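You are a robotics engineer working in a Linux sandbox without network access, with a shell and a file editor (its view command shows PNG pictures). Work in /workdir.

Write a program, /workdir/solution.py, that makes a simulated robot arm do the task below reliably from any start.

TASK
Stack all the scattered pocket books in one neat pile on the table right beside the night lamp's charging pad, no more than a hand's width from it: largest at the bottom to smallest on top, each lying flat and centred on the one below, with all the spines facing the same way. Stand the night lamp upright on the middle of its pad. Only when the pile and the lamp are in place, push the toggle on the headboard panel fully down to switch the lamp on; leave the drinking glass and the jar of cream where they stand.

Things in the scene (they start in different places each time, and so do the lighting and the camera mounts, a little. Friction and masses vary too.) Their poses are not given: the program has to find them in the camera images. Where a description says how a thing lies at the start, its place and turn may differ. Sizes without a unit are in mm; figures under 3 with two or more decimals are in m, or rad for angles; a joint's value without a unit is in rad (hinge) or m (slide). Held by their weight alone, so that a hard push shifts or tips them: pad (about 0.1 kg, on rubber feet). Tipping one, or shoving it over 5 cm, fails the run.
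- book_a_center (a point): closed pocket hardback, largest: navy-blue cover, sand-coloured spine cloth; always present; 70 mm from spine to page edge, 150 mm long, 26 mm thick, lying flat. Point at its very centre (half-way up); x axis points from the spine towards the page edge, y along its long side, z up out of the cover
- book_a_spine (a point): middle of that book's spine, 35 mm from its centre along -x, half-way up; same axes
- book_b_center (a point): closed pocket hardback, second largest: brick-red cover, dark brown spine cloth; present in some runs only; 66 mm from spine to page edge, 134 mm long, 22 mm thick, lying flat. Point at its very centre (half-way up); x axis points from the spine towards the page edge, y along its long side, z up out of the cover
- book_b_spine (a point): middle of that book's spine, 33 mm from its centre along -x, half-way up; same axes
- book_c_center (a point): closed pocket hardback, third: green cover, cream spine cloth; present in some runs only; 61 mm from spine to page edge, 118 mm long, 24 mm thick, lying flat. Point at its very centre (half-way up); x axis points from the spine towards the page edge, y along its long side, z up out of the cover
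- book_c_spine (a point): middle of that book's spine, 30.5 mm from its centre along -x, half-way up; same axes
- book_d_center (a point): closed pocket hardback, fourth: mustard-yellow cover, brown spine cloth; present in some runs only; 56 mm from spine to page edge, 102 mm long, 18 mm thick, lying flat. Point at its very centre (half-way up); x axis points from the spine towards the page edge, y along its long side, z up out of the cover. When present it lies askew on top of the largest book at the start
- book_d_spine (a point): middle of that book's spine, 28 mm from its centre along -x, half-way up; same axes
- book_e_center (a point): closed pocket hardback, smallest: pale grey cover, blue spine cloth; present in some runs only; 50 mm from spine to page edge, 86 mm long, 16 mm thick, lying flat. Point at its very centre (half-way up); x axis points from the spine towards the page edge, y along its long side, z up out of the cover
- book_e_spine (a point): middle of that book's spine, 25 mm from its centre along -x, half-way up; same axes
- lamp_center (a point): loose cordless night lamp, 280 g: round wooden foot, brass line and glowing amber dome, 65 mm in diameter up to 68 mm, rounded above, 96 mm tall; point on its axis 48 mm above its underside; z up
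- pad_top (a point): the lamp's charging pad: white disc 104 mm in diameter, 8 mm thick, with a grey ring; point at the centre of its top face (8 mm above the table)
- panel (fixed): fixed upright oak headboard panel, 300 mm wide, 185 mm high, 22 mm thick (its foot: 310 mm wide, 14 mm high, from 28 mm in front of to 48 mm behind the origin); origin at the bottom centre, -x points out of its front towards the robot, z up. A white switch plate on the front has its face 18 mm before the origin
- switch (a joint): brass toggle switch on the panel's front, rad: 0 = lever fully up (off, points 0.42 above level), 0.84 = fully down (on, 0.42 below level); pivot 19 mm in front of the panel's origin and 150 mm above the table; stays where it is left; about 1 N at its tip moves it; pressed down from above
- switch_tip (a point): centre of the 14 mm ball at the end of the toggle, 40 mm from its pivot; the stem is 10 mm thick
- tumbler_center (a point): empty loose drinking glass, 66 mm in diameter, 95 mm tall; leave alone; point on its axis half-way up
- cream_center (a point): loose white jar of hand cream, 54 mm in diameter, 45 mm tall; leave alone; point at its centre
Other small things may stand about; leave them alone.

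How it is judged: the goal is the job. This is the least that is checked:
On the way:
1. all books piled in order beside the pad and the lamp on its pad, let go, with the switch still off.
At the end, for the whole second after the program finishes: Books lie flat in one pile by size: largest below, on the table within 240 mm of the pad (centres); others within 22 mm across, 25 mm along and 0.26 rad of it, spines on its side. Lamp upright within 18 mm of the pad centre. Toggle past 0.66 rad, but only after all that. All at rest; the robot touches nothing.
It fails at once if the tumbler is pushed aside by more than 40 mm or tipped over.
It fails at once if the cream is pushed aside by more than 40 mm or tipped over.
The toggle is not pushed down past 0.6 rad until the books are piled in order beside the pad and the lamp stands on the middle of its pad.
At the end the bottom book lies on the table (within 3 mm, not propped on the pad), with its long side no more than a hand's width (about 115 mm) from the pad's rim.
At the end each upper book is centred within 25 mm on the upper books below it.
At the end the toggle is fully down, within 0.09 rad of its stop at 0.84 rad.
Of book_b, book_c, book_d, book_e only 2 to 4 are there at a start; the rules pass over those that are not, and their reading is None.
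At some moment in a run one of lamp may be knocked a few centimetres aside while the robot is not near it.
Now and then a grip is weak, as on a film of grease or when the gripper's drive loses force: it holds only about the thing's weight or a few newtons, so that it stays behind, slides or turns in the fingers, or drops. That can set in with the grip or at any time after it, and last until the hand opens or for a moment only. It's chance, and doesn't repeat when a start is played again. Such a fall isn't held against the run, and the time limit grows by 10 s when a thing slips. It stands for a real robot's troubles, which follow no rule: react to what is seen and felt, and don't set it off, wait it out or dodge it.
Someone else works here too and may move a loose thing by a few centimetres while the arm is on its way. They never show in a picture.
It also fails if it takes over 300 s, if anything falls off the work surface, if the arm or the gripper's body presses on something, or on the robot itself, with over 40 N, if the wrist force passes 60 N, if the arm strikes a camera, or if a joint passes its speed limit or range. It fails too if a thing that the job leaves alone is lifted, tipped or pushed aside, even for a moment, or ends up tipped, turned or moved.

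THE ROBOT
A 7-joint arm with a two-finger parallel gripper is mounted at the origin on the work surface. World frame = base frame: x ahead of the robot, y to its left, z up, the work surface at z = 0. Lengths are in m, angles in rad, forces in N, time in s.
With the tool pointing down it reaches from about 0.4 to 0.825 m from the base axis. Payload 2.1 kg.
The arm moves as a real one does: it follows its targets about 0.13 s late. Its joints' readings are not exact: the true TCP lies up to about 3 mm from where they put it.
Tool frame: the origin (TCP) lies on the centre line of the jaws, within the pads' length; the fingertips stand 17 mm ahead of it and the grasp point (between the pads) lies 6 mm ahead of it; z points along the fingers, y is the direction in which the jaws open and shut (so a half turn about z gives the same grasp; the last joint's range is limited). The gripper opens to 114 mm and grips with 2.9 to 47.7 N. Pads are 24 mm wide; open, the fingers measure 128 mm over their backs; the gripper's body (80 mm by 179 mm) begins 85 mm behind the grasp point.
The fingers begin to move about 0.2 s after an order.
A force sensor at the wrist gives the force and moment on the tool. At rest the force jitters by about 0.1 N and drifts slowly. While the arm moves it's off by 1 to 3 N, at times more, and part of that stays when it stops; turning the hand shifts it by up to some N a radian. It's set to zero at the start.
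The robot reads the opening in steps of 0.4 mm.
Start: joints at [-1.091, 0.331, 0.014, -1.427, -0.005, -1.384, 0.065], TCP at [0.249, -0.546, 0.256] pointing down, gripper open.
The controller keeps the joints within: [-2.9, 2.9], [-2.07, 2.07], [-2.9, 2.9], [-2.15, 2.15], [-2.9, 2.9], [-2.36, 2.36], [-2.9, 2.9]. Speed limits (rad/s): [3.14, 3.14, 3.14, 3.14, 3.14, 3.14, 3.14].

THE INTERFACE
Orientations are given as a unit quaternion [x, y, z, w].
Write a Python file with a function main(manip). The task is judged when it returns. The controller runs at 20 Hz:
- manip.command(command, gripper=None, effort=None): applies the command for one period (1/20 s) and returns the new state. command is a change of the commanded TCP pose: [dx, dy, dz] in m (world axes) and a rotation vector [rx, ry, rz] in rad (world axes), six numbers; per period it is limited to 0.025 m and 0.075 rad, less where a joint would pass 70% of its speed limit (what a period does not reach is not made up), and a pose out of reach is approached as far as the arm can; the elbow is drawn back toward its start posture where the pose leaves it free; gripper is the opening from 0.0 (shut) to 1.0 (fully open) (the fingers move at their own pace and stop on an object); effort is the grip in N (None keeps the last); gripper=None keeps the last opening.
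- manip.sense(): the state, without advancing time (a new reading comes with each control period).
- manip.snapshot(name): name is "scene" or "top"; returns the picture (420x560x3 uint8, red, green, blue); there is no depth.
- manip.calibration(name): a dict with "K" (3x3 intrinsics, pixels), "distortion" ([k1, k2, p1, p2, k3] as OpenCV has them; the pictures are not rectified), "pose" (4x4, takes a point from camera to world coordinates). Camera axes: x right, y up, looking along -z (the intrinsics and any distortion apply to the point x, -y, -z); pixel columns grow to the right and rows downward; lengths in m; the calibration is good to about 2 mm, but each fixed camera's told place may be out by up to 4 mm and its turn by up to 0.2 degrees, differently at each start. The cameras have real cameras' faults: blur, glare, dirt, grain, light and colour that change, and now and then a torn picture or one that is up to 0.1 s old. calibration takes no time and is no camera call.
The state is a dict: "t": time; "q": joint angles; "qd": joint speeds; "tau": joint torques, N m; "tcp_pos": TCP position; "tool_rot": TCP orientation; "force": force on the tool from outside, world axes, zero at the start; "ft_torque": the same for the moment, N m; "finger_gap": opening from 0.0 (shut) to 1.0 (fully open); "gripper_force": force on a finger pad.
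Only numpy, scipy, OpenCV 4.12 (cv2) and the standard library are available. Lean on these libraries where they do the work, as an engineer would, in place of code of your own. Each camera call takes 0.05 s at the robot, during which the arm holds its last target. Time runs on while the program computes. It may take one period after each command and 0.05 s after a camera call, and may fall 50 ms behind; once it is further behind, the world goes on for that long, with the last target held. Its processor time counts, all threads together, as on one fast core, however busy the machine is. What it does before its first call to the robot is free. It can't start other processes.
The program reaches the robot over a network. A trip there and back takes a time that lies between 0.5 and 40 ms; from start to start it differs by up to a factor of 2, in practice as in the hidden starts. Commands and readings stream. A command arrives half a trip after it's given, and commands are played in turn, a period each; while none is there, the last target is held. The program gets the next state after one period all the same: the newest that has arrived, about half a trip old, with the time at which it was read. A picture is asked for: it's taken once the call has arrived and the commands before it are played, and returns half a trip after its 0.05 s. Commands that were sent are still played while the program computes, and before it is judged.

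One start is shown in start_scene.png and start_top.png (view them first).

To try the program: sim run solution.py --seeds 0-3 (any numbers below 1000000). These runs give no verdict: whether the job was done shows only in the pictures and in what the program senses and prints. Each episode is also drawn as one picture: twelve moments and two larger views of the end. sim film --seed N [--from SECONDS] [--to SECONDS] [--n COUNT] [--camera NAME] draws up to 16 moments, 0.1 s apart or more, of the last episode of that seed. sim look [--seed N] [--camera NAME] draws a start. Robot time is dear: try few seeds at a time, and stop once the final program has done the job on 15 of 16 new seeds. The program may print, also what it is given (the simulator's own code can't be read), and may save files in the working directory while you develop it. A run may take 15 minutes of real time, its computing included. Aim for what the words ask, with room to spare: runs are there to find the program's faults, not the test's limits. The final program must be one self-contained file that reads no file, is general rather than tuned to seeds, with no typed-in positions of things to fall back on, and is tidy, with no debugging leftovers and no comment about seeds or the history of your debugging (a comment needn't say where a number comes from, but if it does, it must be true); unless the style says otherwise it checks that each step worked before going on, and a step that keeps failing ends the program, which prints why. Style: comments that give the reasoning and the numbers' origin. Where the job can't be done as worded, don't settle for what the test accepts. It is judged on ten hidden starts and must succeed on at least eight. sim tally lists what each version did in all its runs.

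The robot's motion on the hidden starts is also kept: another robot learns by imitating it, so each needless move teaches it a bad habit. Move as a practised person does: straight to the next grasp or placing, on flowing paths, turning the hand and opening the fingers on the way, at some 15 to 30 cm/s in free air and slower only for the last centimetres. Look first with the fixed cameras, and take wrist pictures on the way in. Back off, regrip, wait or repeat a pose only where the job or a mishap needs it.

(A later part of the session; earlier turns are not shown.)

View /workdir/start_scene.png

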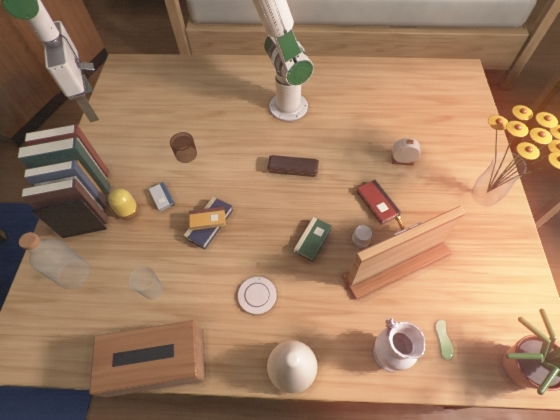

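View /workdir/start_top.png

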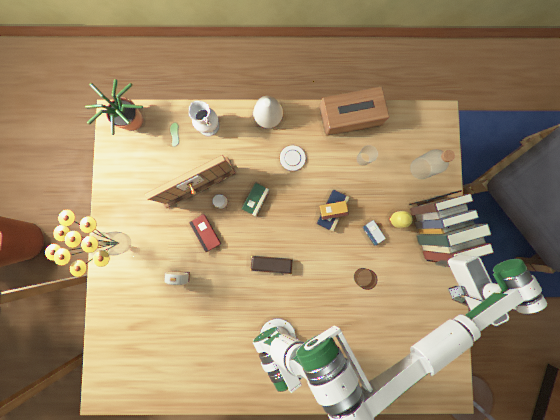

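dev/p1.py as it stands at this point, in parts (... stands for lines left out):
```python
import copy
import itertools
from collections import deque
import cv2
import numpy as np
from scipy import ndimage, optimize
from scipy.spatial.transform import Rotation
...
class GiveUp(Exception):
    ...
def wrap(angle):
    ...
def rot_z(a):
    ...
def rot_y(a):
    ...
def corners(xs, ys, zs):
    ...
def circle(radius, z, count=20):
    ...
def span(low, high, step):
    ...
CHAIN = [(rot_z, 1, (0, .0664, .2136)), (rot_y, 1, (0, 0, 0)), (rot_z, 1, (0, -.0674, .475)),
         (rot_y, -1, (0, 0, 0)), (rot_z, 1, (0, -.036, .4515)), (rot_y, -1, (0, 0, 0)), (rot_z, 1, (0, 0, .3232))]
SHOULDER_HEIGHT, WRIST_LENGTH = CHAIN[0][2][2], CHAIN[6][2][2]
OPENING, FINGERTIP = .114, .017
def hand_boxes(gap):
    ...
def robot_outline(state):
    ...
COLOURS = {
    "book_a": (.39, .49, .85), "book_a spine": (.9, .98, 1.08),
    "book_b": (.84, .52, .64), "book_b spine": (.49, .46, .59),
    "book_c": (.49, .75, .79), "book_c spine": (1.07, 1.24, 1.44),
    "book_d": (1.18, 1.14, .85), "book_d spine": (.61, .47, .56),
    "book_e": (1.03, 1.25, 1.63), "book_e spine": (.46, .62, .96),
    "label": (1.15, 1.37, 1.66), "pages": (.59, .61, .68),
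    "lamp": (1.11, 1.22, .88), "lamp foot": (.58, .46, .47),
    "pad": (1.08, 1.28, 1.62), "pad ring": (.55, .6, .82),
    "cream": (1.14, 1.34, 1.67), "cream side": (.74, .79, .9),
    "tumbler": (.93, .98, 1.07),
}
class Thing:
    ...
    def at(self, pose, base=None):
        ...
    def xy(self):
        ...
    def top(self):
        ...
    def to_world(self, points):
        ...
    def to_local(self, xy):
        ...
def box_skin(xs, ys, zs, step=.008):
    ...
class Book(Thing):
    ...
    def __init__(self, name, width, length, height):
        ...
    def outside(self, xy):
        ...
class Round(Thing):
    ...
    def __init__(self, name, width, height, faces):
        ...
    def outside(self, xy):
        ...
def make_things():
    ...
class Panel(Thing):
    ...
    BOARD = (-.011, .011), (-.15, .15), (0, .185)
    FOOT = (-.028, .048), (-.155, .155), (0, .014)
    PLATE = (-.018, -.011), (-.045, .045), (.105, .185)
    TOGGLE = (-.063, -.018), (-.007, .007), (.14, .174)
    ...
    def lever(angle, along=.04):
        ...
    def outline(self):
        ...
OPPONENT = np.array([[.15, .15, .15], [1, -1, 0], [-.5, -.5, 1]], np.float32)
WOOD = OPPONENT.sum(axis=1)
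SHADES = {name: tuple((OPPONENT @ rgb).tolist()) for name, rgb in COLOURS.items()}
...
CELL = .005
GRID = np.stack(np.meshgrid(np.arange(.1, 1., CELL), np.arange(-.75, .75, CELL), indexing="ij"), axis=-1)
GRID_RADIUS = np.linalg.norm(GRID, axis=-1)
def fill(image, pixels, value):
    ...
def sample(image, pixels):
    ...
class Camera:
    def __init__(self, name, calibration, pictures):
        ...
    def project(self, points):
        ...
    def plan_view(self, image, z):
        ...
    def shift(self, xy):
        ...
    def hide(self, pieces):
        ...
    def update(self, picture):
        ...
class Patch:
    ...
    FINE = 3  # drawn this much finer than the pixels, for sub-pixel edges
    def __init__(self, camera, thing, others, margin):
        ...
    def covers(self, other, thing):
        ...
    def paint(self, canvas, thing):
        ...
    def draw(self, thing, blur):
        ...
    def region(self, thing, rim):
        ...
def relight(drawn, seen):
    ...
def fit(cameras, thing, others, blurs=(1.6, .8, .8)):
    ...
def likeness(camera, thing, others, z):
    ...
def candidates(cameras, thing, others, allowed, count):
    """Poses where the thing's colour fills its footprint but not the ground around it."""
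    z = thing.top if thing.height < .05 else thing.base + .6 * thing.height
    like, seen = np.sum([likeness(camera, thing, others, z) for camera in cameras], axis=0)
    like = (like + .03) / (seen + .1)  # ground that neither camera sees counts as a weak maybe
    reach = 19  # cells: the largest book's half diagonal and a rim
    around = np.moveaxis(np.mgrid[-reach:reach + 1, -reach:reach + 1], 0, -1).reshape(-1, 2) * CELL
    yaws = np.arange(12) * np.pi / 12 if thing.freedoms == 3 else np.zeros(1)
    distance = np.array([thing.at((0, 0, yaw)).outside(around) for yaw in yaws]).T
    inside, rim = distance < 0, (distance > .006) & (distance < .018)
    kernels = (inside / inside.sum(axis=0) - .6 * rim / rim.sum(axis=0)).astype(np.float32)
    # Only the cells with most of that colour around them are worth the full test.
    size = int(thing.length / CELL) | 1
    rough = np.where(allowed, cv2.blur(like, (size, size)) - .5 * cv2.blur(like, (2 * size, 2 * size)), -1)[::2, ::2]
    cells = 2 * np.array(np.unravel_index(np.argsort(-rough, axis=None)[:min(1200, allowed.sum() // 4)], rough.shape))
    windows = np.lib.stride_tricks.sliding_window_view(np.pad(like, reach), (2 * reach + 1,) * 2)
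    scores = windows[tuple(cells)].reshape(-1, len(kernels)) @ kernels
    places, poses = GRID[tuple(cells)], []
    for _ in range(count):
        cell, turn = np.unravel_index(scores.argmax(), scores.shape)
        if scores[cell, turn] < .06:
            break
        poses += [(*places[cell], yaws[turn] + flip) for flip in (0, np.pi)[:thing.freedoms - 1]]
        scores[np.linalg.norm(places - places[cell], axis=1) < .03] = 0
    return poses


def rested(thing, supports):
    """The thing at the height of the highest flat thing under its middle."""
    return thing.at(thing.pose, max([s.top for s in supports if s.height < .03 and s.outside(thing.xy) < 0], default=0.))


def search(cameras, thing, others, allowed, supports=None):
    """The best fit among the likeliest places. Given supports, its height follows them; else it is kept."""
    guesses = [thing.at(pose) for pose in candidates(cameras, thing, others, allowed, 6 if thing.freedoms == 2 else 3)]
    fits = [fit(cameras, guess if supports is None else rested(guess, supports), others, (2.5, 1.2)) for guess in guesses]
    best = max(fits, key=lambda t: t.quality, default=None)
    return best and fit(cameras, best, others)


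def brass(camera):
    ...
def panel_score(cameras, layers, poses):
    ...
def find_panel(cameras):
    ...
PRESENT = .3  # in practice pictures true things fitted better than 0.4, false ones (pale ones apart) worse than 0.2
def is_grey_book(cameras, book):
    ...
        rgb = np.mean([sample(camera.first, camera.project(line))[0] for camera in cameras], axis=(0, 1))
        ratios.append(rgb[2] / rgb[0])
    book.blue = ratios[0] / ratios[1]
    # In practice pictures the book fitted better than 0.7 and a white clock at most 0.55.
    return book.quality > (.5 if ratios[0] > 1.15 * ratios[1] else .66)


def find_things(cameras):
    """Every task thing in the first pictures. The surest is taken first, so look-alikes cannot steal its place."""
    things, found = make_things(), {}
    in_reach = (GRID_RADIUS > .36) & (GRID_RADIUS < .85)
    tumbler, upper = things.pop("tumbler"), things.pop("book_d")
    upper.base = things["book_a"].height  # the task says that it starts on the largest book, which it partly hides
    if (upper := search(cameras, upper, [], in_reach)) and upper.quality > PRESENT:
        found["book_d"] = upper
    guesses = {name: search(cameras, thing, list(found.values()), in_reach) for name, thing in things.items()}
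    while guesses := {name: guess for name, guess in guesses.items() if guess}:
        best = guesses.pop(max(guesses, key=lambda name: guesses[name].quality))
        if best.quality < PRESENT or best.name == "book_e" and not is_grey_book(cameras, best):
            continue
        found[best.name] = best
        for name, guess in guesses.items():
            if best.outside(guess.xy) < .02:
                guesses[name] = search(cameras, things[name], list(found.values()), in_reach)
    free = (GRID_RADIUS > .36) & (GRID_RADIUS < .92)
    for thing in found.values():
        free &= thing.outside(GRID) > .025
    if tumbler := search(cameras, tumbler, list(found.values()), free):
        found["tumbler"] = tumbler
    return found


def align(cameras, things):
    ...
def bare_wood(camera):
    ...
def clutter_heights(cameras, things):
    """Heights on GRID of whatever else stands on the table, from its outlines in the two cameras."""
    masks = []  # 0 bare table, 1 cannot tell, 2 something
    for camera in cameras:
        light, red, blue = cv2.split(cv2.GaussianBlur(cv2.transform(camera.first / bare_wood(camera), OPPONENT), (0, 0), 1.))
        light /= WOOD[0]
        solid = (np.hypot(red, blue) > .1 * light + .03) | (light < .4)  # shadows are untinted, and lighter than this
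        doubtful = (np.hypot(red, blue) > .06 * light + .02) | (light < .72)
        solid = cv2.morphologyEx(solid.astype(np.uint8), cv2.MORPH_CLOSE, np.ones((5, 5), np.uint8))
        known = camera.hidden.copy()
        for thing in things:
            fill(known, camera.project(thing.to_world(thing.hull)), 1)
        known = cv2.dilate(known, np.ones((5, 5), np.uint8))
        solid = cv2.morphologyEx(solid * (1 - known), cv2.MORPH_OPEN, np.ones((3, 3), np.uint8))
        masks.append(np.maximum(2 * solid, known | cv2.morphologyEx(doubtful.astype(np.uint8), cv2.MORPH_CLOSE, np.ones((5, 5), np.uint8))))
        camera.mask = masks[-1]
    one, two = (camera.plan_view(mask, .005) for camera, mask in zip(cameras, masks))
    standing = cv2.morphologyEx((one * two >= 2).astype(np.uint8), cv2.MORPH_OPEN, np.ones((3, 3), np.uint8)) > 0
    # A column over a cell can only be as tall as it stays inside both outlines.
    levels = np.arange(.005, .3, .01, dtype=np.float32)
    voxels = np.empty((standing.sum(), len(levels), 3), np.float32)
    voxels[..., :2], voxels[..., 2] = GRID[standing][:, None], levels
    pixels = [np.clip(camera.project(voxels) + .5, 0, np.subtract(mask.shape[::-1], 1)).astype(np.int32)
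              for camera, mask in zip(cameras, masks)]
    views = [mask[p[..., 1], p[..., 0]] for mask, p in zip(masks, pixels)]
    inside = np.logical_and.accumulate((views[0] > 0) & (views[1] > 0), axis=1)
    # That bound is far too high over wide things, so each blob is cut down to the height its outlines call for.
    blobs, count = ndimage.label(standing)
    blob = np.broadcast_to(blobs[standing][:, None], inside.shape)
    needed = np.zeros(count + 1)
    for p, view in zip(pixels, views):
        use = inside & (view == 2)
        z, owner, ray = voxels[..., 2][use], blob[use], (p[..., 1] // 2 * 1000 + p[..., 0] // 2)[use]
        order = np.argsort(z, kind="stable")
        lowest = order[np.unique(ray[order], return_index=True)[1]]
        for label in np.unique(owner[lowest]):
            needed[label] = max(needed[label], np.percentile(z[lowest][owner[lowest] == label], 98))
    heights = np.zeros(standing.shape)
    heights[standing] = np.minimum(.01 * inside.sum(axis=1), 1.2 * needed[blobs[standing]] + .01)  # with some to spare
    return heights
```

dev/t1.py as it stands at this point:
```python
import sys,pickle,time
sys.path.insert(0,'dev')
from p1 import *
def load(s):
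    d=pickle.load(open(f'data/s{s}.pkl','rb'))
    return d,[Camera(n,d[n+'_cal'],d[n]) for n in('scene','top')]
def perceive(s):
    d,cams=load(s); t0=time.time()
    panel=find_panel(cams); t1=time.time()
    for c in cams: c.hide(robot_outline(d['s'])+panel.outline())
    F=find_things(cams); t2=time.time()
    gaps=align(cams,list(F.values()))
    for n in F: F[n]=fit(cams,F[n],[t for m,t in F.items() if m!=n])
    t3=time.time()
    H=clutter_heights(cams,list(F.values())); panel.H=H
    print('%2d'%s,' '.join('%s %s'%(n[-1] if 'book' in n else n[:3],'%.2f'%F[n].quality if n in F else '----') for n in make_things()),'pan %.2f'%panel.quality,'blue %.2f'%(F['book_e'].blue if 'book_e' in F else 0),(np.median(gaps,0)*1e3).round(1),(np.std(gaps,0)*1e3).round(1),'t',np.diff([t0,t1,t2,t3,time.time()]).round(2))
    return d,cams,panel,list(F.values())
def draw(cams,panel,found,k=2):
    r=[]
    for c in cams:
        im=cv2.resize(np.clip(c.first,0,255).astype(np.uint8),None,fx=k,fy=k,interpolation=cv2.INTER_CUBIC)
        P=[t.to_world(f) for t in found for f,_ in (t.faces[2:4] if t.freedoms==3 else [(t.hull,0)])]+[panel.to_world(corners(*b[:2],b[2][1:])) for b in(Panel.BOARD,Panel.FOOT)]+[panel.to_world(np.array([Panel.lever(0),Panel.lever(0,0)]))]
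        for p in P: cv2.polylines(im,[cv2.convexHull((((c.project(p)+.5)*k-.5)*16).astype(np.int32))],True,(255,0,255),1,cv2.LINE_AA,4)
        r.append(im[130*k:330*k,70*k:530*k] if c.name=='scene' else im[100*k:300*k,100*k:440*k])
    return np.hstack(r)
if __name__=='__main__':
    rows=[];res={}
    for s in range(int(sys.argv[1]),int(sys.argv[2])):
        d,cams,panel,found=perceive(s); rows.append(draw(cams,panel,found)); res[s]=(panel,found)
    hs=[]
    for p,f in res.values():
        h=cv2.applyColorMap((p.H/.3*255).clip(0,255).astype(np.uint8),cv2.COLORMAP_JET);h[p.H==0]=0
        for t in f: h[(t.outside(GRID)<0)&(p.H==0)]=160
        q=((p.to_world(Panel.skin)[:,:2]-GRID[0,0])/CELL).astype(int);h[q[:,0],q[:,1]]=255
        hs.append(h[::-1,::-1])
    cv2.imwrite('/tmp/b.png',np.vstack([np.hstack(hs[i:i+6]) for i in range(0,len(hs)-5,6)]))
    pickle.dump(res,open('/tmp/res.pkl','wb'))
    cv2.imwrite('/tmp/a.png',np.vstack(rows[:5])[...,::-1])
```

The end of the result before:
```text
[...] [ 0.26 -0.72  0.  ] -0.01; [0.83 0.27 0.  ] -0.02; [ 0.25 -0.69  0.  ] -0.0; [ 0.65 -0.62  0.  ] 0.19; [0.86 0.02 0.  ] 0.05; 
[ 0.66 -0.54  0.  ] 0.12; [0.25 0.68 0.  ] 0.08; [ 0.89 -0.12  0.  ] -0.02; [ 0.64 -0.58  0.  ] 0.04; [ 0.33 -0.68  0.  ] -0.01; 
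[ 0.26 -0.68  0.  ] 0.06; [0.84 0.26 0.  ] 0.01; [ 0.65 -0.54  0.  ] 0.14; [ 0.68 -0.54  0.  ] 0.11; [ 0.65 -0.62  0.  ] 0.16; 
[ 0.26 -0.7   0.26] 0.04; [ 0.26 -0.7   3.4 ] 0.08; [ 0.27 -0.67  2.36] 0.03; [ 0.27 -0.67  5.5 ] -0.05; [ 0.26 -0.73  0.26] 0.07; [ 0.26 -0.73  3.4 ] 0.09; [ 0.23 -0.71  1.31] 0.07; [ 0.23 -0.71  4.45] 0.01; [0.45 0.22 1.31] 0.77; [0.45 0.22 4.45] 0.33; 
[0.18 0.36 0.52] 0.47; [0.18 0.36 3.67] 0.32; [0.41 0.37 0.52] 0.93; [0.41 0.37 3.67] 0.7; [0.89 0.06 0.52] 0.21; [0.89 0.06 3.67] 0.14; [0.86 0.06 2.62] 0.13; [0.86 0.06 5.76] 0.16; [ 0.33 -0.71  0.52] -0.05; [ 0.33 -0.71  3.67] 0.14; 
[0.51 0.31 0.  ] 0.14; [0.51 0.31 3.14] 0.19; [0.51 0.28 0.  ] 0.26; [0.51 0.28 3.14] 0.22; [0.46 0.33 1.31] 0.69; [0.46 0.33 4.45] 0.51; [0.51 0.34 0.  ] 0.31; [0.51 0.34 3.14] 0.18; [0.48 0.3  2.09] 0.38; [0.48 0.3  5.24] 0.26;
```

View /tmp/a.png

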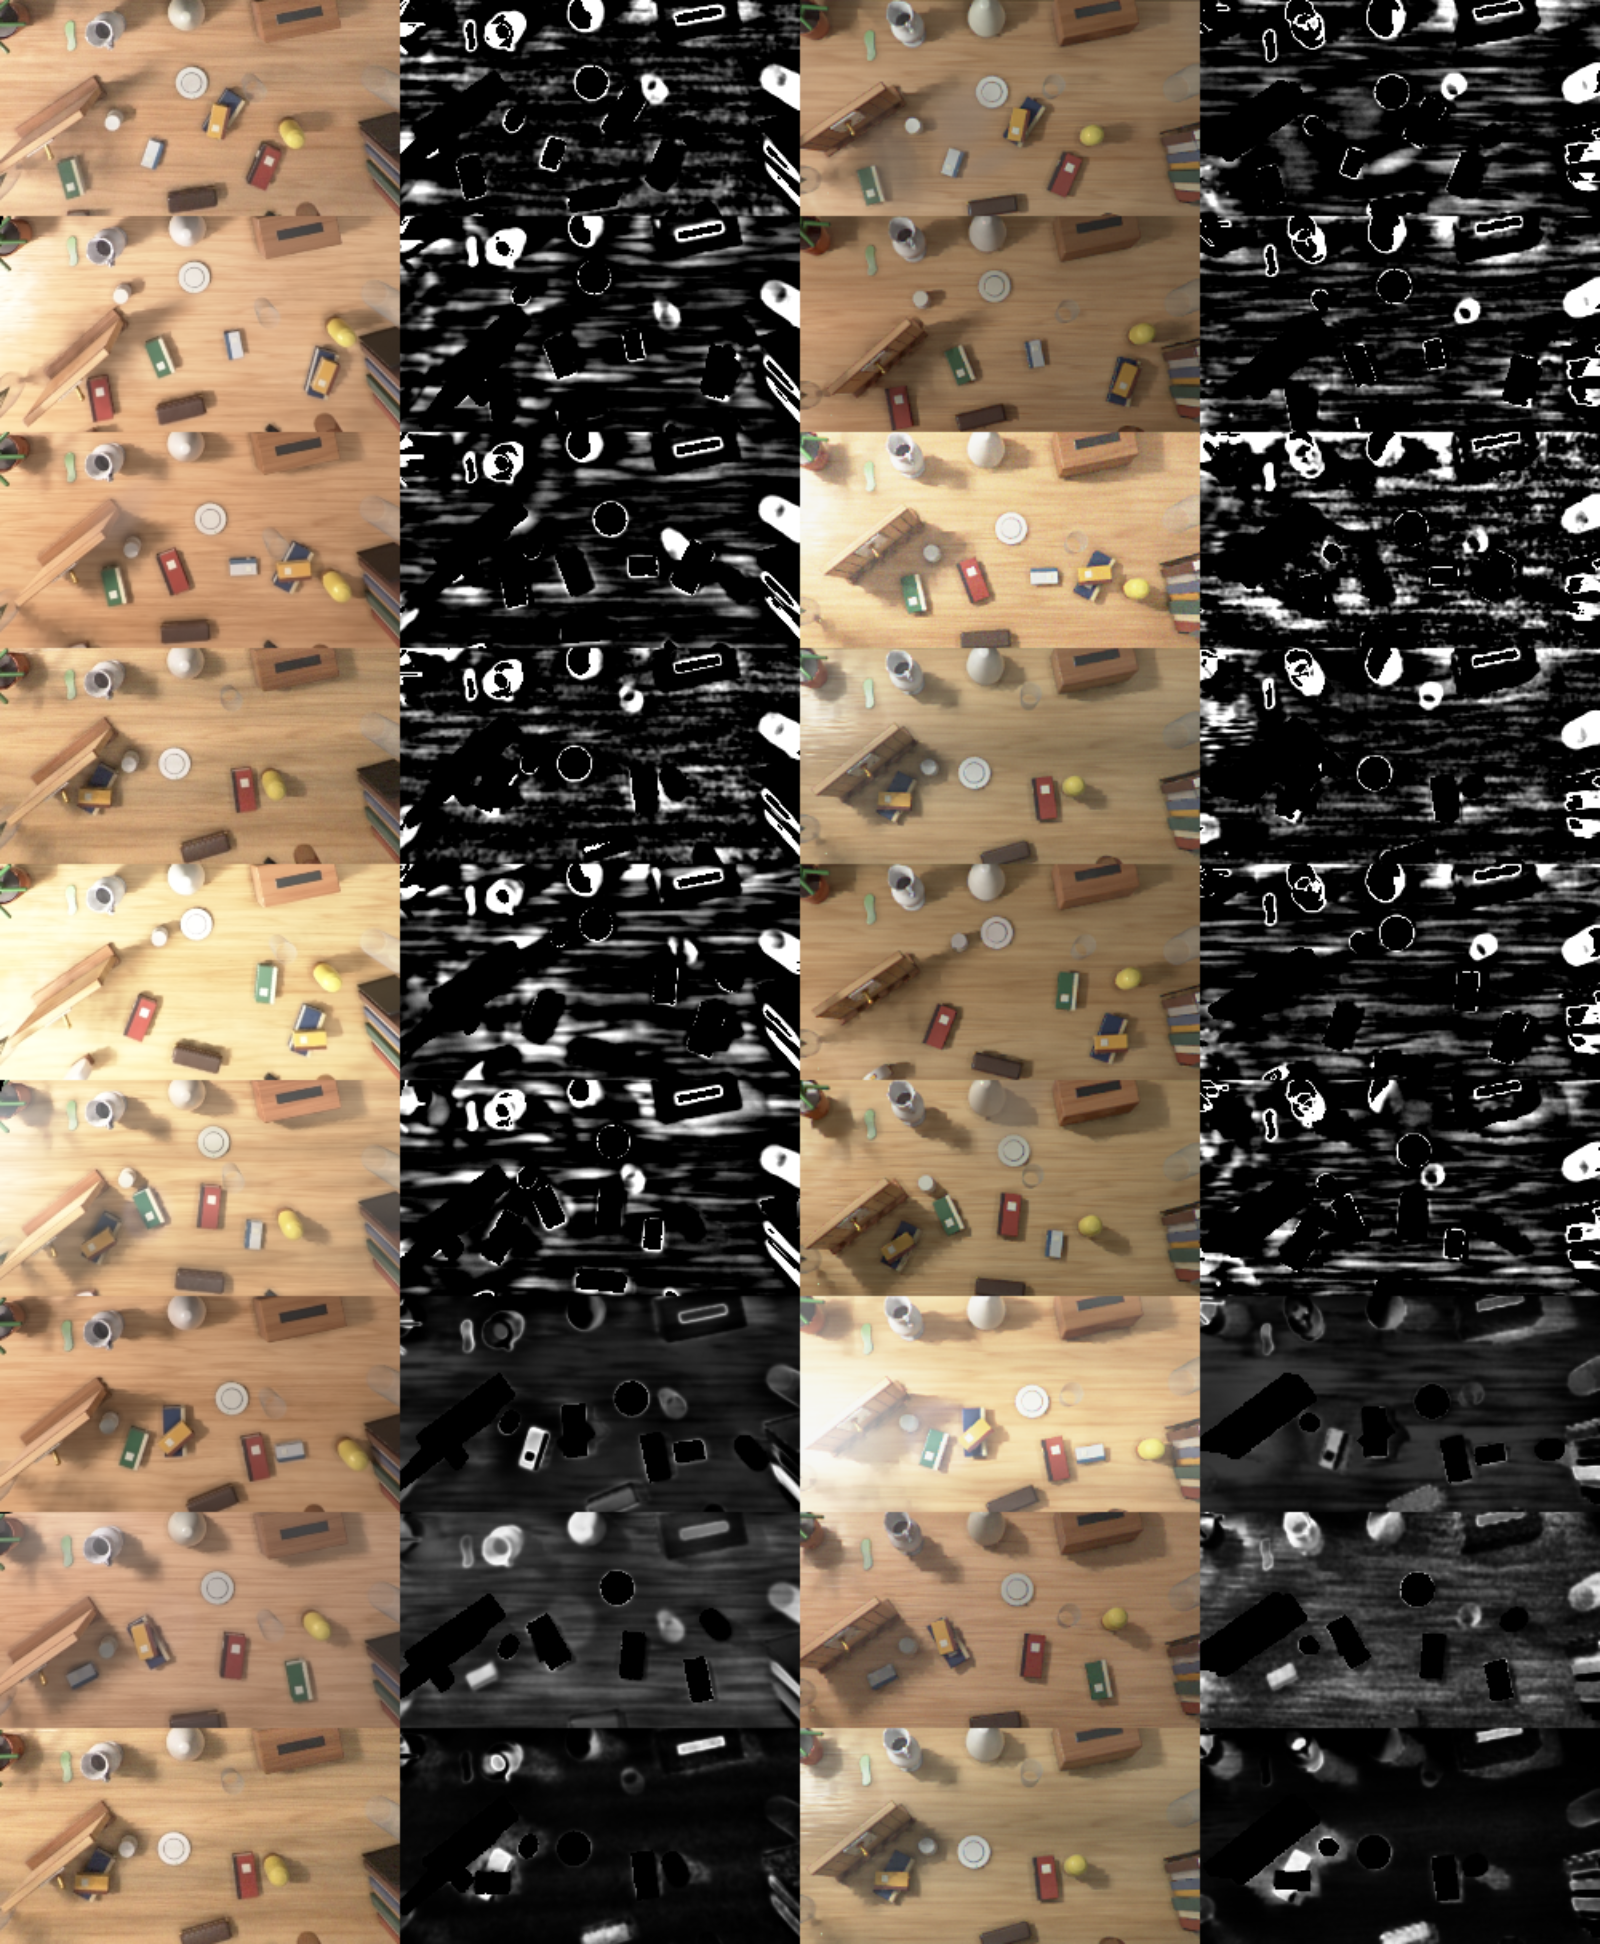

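```bash
cd /workdir; python3 - <<'E'
s=open('dev/p1.py').read()
s=s.replace("min(1200,","min(2500,")
i=s.index("    guesses = [thing.at(pose) for pose in candidates");j=s.index("def brass")
s=s[:i]+'''    fits = []
    for number, poses in enumerate(candidates(cameras, thing, others, allowed, count)):
        guesses = [thing.at(pose) if supports is None else rested(thing.at(pose), supports) for pose in poses]
        best = max((fit(cameras, guess, others, (2.,)) for guess in guesses), key=lambda t: t.quality)
        if best.quality > .15:
            fits.append(fit(cameras, best, others))
            if fits[-1].quality > .72:  # nothing false has fitted this well
                break
    return max(fits, key=lambda t: t.quality, default=None)


'''+s[j:]
s=s.replace("for number, poses in enumerate(candidates(cameras, thing, others, allowed, count)):","for poses in candidates(cameras, thing, others, allowed, count):")
s=s.replace("allowed, supports=None):","allowed, count=12, supports=None):")
s=s.replace("poses += [(*places[cell], yaws[turn] + flip) for flip in (0, np.pi)[:thing.freedoms - 1]]","poses.append([(*places[cell], yaws[turn] + flip) for flip in (0, np.pi)[:thing.freedoms - 1]])")
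s=s.replace('"""Poses where the thing\'s colour fills its footprint but not the ground around it."""','"""Places where the thing\'s colour fills its footprint but not the ground around it; a book both ways round."""')
s=s.replace("list(found.values()), free)","list(found.values()), free, 24)")
s=s.replace("def find_things(cameras)","def find_things(cameras, panel)").replace("    in_reach = (GRID_RADIUS > .36) & (GRID_RADIUS < .85)\n","""    (back, front), (right, left), _ = Panel.FOOT
    open_ground = (GRID_RADIUS > .36) & (np.abs(panel.to_local(GRID) - ((back + front) / 2, 0))
                                         > (front + .01, left + .01)).any(axis=-1)
    in_reach = open_ground & (GRID_RADIUS < .85)
""").replace("(back, front), (right, left), _ = Panel.FOOT","(front, back), (_, side), _ = Panel.FOOT").replace("(front + .01, left + .01)","(back + .01, side + .01)").replace("free = (GRID_RADIUS > .36) & (GRID_RADIUS < .92)","free = open_ground & (GRID_RADIUS < .92)")
# clutter
s=s.replace("    masks = []  # 0 bare table, 1 cannot tell, 2 something\n","    masks, lights = [], []  # masks: 0 bare table, 1 cannot tell, 2 something\n")
s=s.replace("        camera.mask = masks[-1]\n","        camera.mask = masks[-1]\n        lights.append(camera.plan_view(np.where(known, np.nan, light).astype(np.float32), 0.))\n")
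s=s.replace("    # A column over a cell","""    # A tinted shadow is no obstacle. Lying in the table's plane, it looks the same from both cameras,
    # whereas a raised thing covers different ground in each.
    blobs, count = ndimage.label(standing)
    differs = np.abs(lights[0] - lights[1]) > .25
    raised = ndimage.sum_labels(differs, ndimage.maximum_filter(blobs, 9), np.arange(count + 1)) >= 15
    certain = ndimage.mean(one * two == 4, blobs, np.arange(count + 1)) > .5
    standing &= (raised | certain)[blobs]
    # A column over a cell""").replace("""call for.
    blobs, count = ndimage.label(standing)
""","call for.\n")
open('dev/p1.py','w').write(s)
E
sed -i 's/find_things(cams)/find_things(cams,panel)/' dev/t1.py
export OMP_NUM_THREADS=1; python3 dev/t1.py 0 48 | sed 's/pan.* t / t /'
```

View /tmp/b.png

```text
 0 a 0.74 b 0.82 c 0.71 d 0.89 e 0.93 lam 0.64 pad 0.93 cre 0.91 tum 0.50  t [0.3  3.53 0.43 0.2 ]
 1 a 0.76 b ---- c 0.88 d 0.87 e 0.90 lam 0.67 pad 0.94 cre 0.83 tum 0.69  t [0.49 2.19 0.22 0.12]
 2 a 0.80 b ---- c 0.83 d 0.88 e 0.79 lam 0.62 pad 0.94 cre 0.91 tum 0.54  t [0.26 1.15 0.21 0.12]
 3 a 0.58 b 0.83 c ---- d 0.78 e 0.93 lam 0.66 pad 0.93 cre 0.89 tum 0.67  t [0.28 1.42 0.22 0.14]
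 4 a 0.85 b 0.84 c ---- d 0.85 e ---- lam 0.58 pad 0.95 cre 0.88 tum 0.61  t [0.47 2.34 0.24 0.11]
 5 a 0.84 b 0.90 c 0.78 d 0.89 e 0.88 lam 0.72 pad 0.94 cre 0.77 tum 0.62  t [0.26 1.09 0.27 0.1 ]
 6 a 0.79 b 0.70 c ---- d 0.90 e 0.91 lam 0.64 pad 0.92 cre 0.91 tum 0.59  t [0.26 1.4  0.29 0.2 ]
 7 a 0.69 b ---- c 0.85 d 0.85 e 0.92 lam 0.62 pad 0.95 cre 0.91 tum 0.64  t [0.41 1.66 0.25 0.12]
 8 a 0.69 b 0.81 c 0.72 d 0.87 e 0.93 lam 0.66 pad 0.92 cre 0.89 tum 0.56  t [0.34 1.59 0.26 0.12]
 9 a 0.77 b 0.83 c 0.73 d 0.88 e 0.91 lam 0.60 pad 0.95 cre 0.86 tum 0.39  t [0.28 1.24 0.27 0.18]
10 a 0.77 b 0.88 c 0.75 d 0.91 e 0.90 lam 0.66 pad 0.95 cre 0.92 tum 0.66  t [0.57 1.49 0.26 0.14]
11 a 0.77 b 0.85 c 0.78 d 0.77 e 0.93 lam 0.59 pad 0.95 cre 0.58 tum 0.61  t [0.26 1.21 0.27 0.11]
12 a 0.77 b 0.84 c 0.79 d 0.82 e 0.93 lam 0.65 pad 0.94 cre 0.79 tum 0.61  t [0.26 1.09 0.28 0.12]
13 a 0.71 b 0.84 c 0.88 d 0.84 e 0.94 lam 0.69 pad 0.94 cre 0.89 tum 0.64  t [0.27 1.41 0.26 0.12]
14 a 0.70 b 0.87 c ---- d 0.76 e ---- lam 0.67 pad 0.94 cre 0.86 tum 0.45  t [0.29 1.89 0.19 0.11]
15 a 0.78 b ---- c 0.76 d 0.90 e 0.91 lam 0.72 pad 0.92 cre 0.86 tum 0.63  t [0.26 1.25 0.26 0.13]
16 a 0.85 b 0.80 c 0.71 d ---- e ---- lam 0.67 pad 0.94 cre 0.91 tum 0.68  t [0.28 1.94 0.32 0.16]
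17 a 0.81 b 0.82 c ---- d 0.87 e 0.92 lam 0.65 pad 0.93 cre 0.89 tum 0.53  t [0.52 2.85 0.4  0.21]
18 a 0.63 b 0.87 c 0.82 d 0.85 e 0.87 lam 0.54 pad 0.93 cre 0.83 tum 0.55  t [0.47 2.17 0.5  0.21]
19 a 0.79 b 0.78 c 0.72 d 0.89 e 0.95 lam 0.69 pad 0.93 cre 0.93 tum 0.65  t [0.43 2.65 0.31 0.13]
20 a 0.77 b 0.79 c 0.81 d 0.87 e 0.92 lam 0.65 pad 0.90 cre 0.87 tum 0.64  t [0.51 1.36 0.28 0.13]
21 a 0.81 b 0.87 c 0.84 d 0.89 e 0.88 lam 0.69 pad 0.94 cre 0.87 tum 0.57  t [0.26 1.25 0.27 0.1 ]
22 a 0.69 b 0.82 c 0.86 d 0.91 e 0.92 lam 0.67 pad 0.93 cre 0.86 tum 0.49  t [0.25 1.39 0.28 0.14]
23 a 0.79 b ---- c 0.72 d ---- e 0.93 lam 0.66 pad 0.94 cre 0.90 tum 0.66  t [0.25 2.05 0.35 0.19]
24 a 0.84 b 0.87 c ---- d ---- e 0.95 lam 0.68 pad 0.94 cre 0.91 tum 0.62  t [0.48 1.99 0.29 0.14]
25 a 0.57 b 0.88 c 0.85 d 0.87 e 0.93 lam 0.71 pad 0.92 cre 0.88 tum 0.59  t [0.29 1.53 0.27 0.11]
26 a 0.81 b 0.89 c 0.75 d 0.90 e 0.92 lam 0.70 pad 0.93 cre 0.89 tum 0.66  t [0.24 1.62 0.28 0.11]
27 a 0.79 b 0.81 c 0.80 d 0.82 e ---- lam 0.42 pad 0.91 cre 0.91 tum 0.51  t [0.3  1.6  0.23 0.14]
28 a 0.86 b 0.85 c 0.84 d 0.89 e 0.94 lam 0.62 pad 0.89 cre 0.90 tum 0.60  t [0.26 1.07 0.35 0.17]
29 a 0.63 b 0.84 c 0.79 d 0.87 e 0.87 lam 0.71 pad 0.92 cre 0.92 tum 0.55  t [0.41 1.71 0.25 0.12]
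30 a 0.76 b 0.87 c ---- d 0.90 e ---- lam 0.70 pad 0.95 cre 0.77 tum 0.62  t [0.37 2.07 0.34 0.19]
31 a 0.59 b 0.87 c 0.72 d 0.83 e 0.91 lam 0.67 pad 0.95 cre 0.83 tum 0.68  t [0.59 2.68 0.27 0.12]
32 a 0.80 b 0.78 c ---- d 0.89 e 0.94 lam 0.70 pad 0.92 cre 0.89 tum 0.65  t [0.28 1.79 0.23 0.13]
33 a 0.80 b 0.83 c 0.76 d 0.88 e 0.94 lam 0.68 pad 0.95 cre 0.92 tum 0.59  t [0.28 1.11 0.26 0.13]
34 a 0.87 b 0.73 c ---- d ---- e 0.94 lam 0.69 pad 0.94 cre 0.93 tum 0.62  t [0.27 1.36 0.21 0.14]
35 a 0.83 b 0.85 c 0.72 d 0.89 e 0.92 lam 0.69 pad 0.93 cre 0.88 tum 0.68  t [0.32 1.27 0.3  0.13]
36 a 0.76 b 0.88 c ---- d ---- e 0.94 lam 0.70 pad 0.94 cre 0.90 tum 0.65  t [0.3  1.54 0.2  0.12]
37 a 0.79 b 0.89 c ---- d 0.86 e ---- lam 0.55 pad 0.95 cre 0.91 tum 0.55  t [0.26 1.9  0.19 0.14]
38 a 0.80 b 0.85 c 0.72 d 0.89 e 0.92 lam 0.65 pad 0.91 cre 0.87 tum 0.33  t [0.33 1.94 0.46 0.18]
39 a 0.70 b 0.89 c 0.82 d 0.88 e 0.93 lam 0.71 pad 0.92 cre 0.84 tum 0.53  t [0.5  2.19 0.47 0.15]
40 a 0.76 b ---- c 0.81 d 0.91 e ---- lam 0.74 pad 0.94 cre 0.89 tum 0.62  t [0.44 4.47 0.41 0.23]
41 a 0.83 b 0.82 c ---- d 0.91 e ---- lam 0.72 pad 0.95 cre 0.91 tum 0.65  t [0.47 3.   0.42 0.22]
42 a 0.66 b 0.88 c 0.82 d 0.84 e 0.89 lam 0.62 pad 0.95 cre 0.92 tum 0.72  t [0.6  2.29 0.28 0.13]
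43 a 0.86 b ---- c 0.67 d ---- e 0.92 lam 0.76 pad 0.96 cre 0.91 tum 0.63  t [0.31 1.42 0.24 0.14]
44 a 0.75 b 0.86 c 0.75 d 0.89 e 0.87 lam 0.72 pad 0.92 cre 0.85 tum 0.58  t [0.3  1.1  0.27 0.11]
45 a 0.73 b ---- c ---- d 0.82 e 0.85 lam 0.63 pad 0.92 cre 0.91 tum 0.56  t [0.52 2.58 0.29 0.21]
46 a 0.87 b ---- c 0.69 d ---- e 0.94 lam 0.66 pad 0.95 cre 0.88 tum 0.67  t [0.47 2.42 0.35 0.22]
47 a 0.80 b ---- c 0.81 d 0.91 e 0.94 lam 0.64 pad 0.94 cre 0.90 tum 0.58  t [0.5  2.45 0.4  0.19]
```

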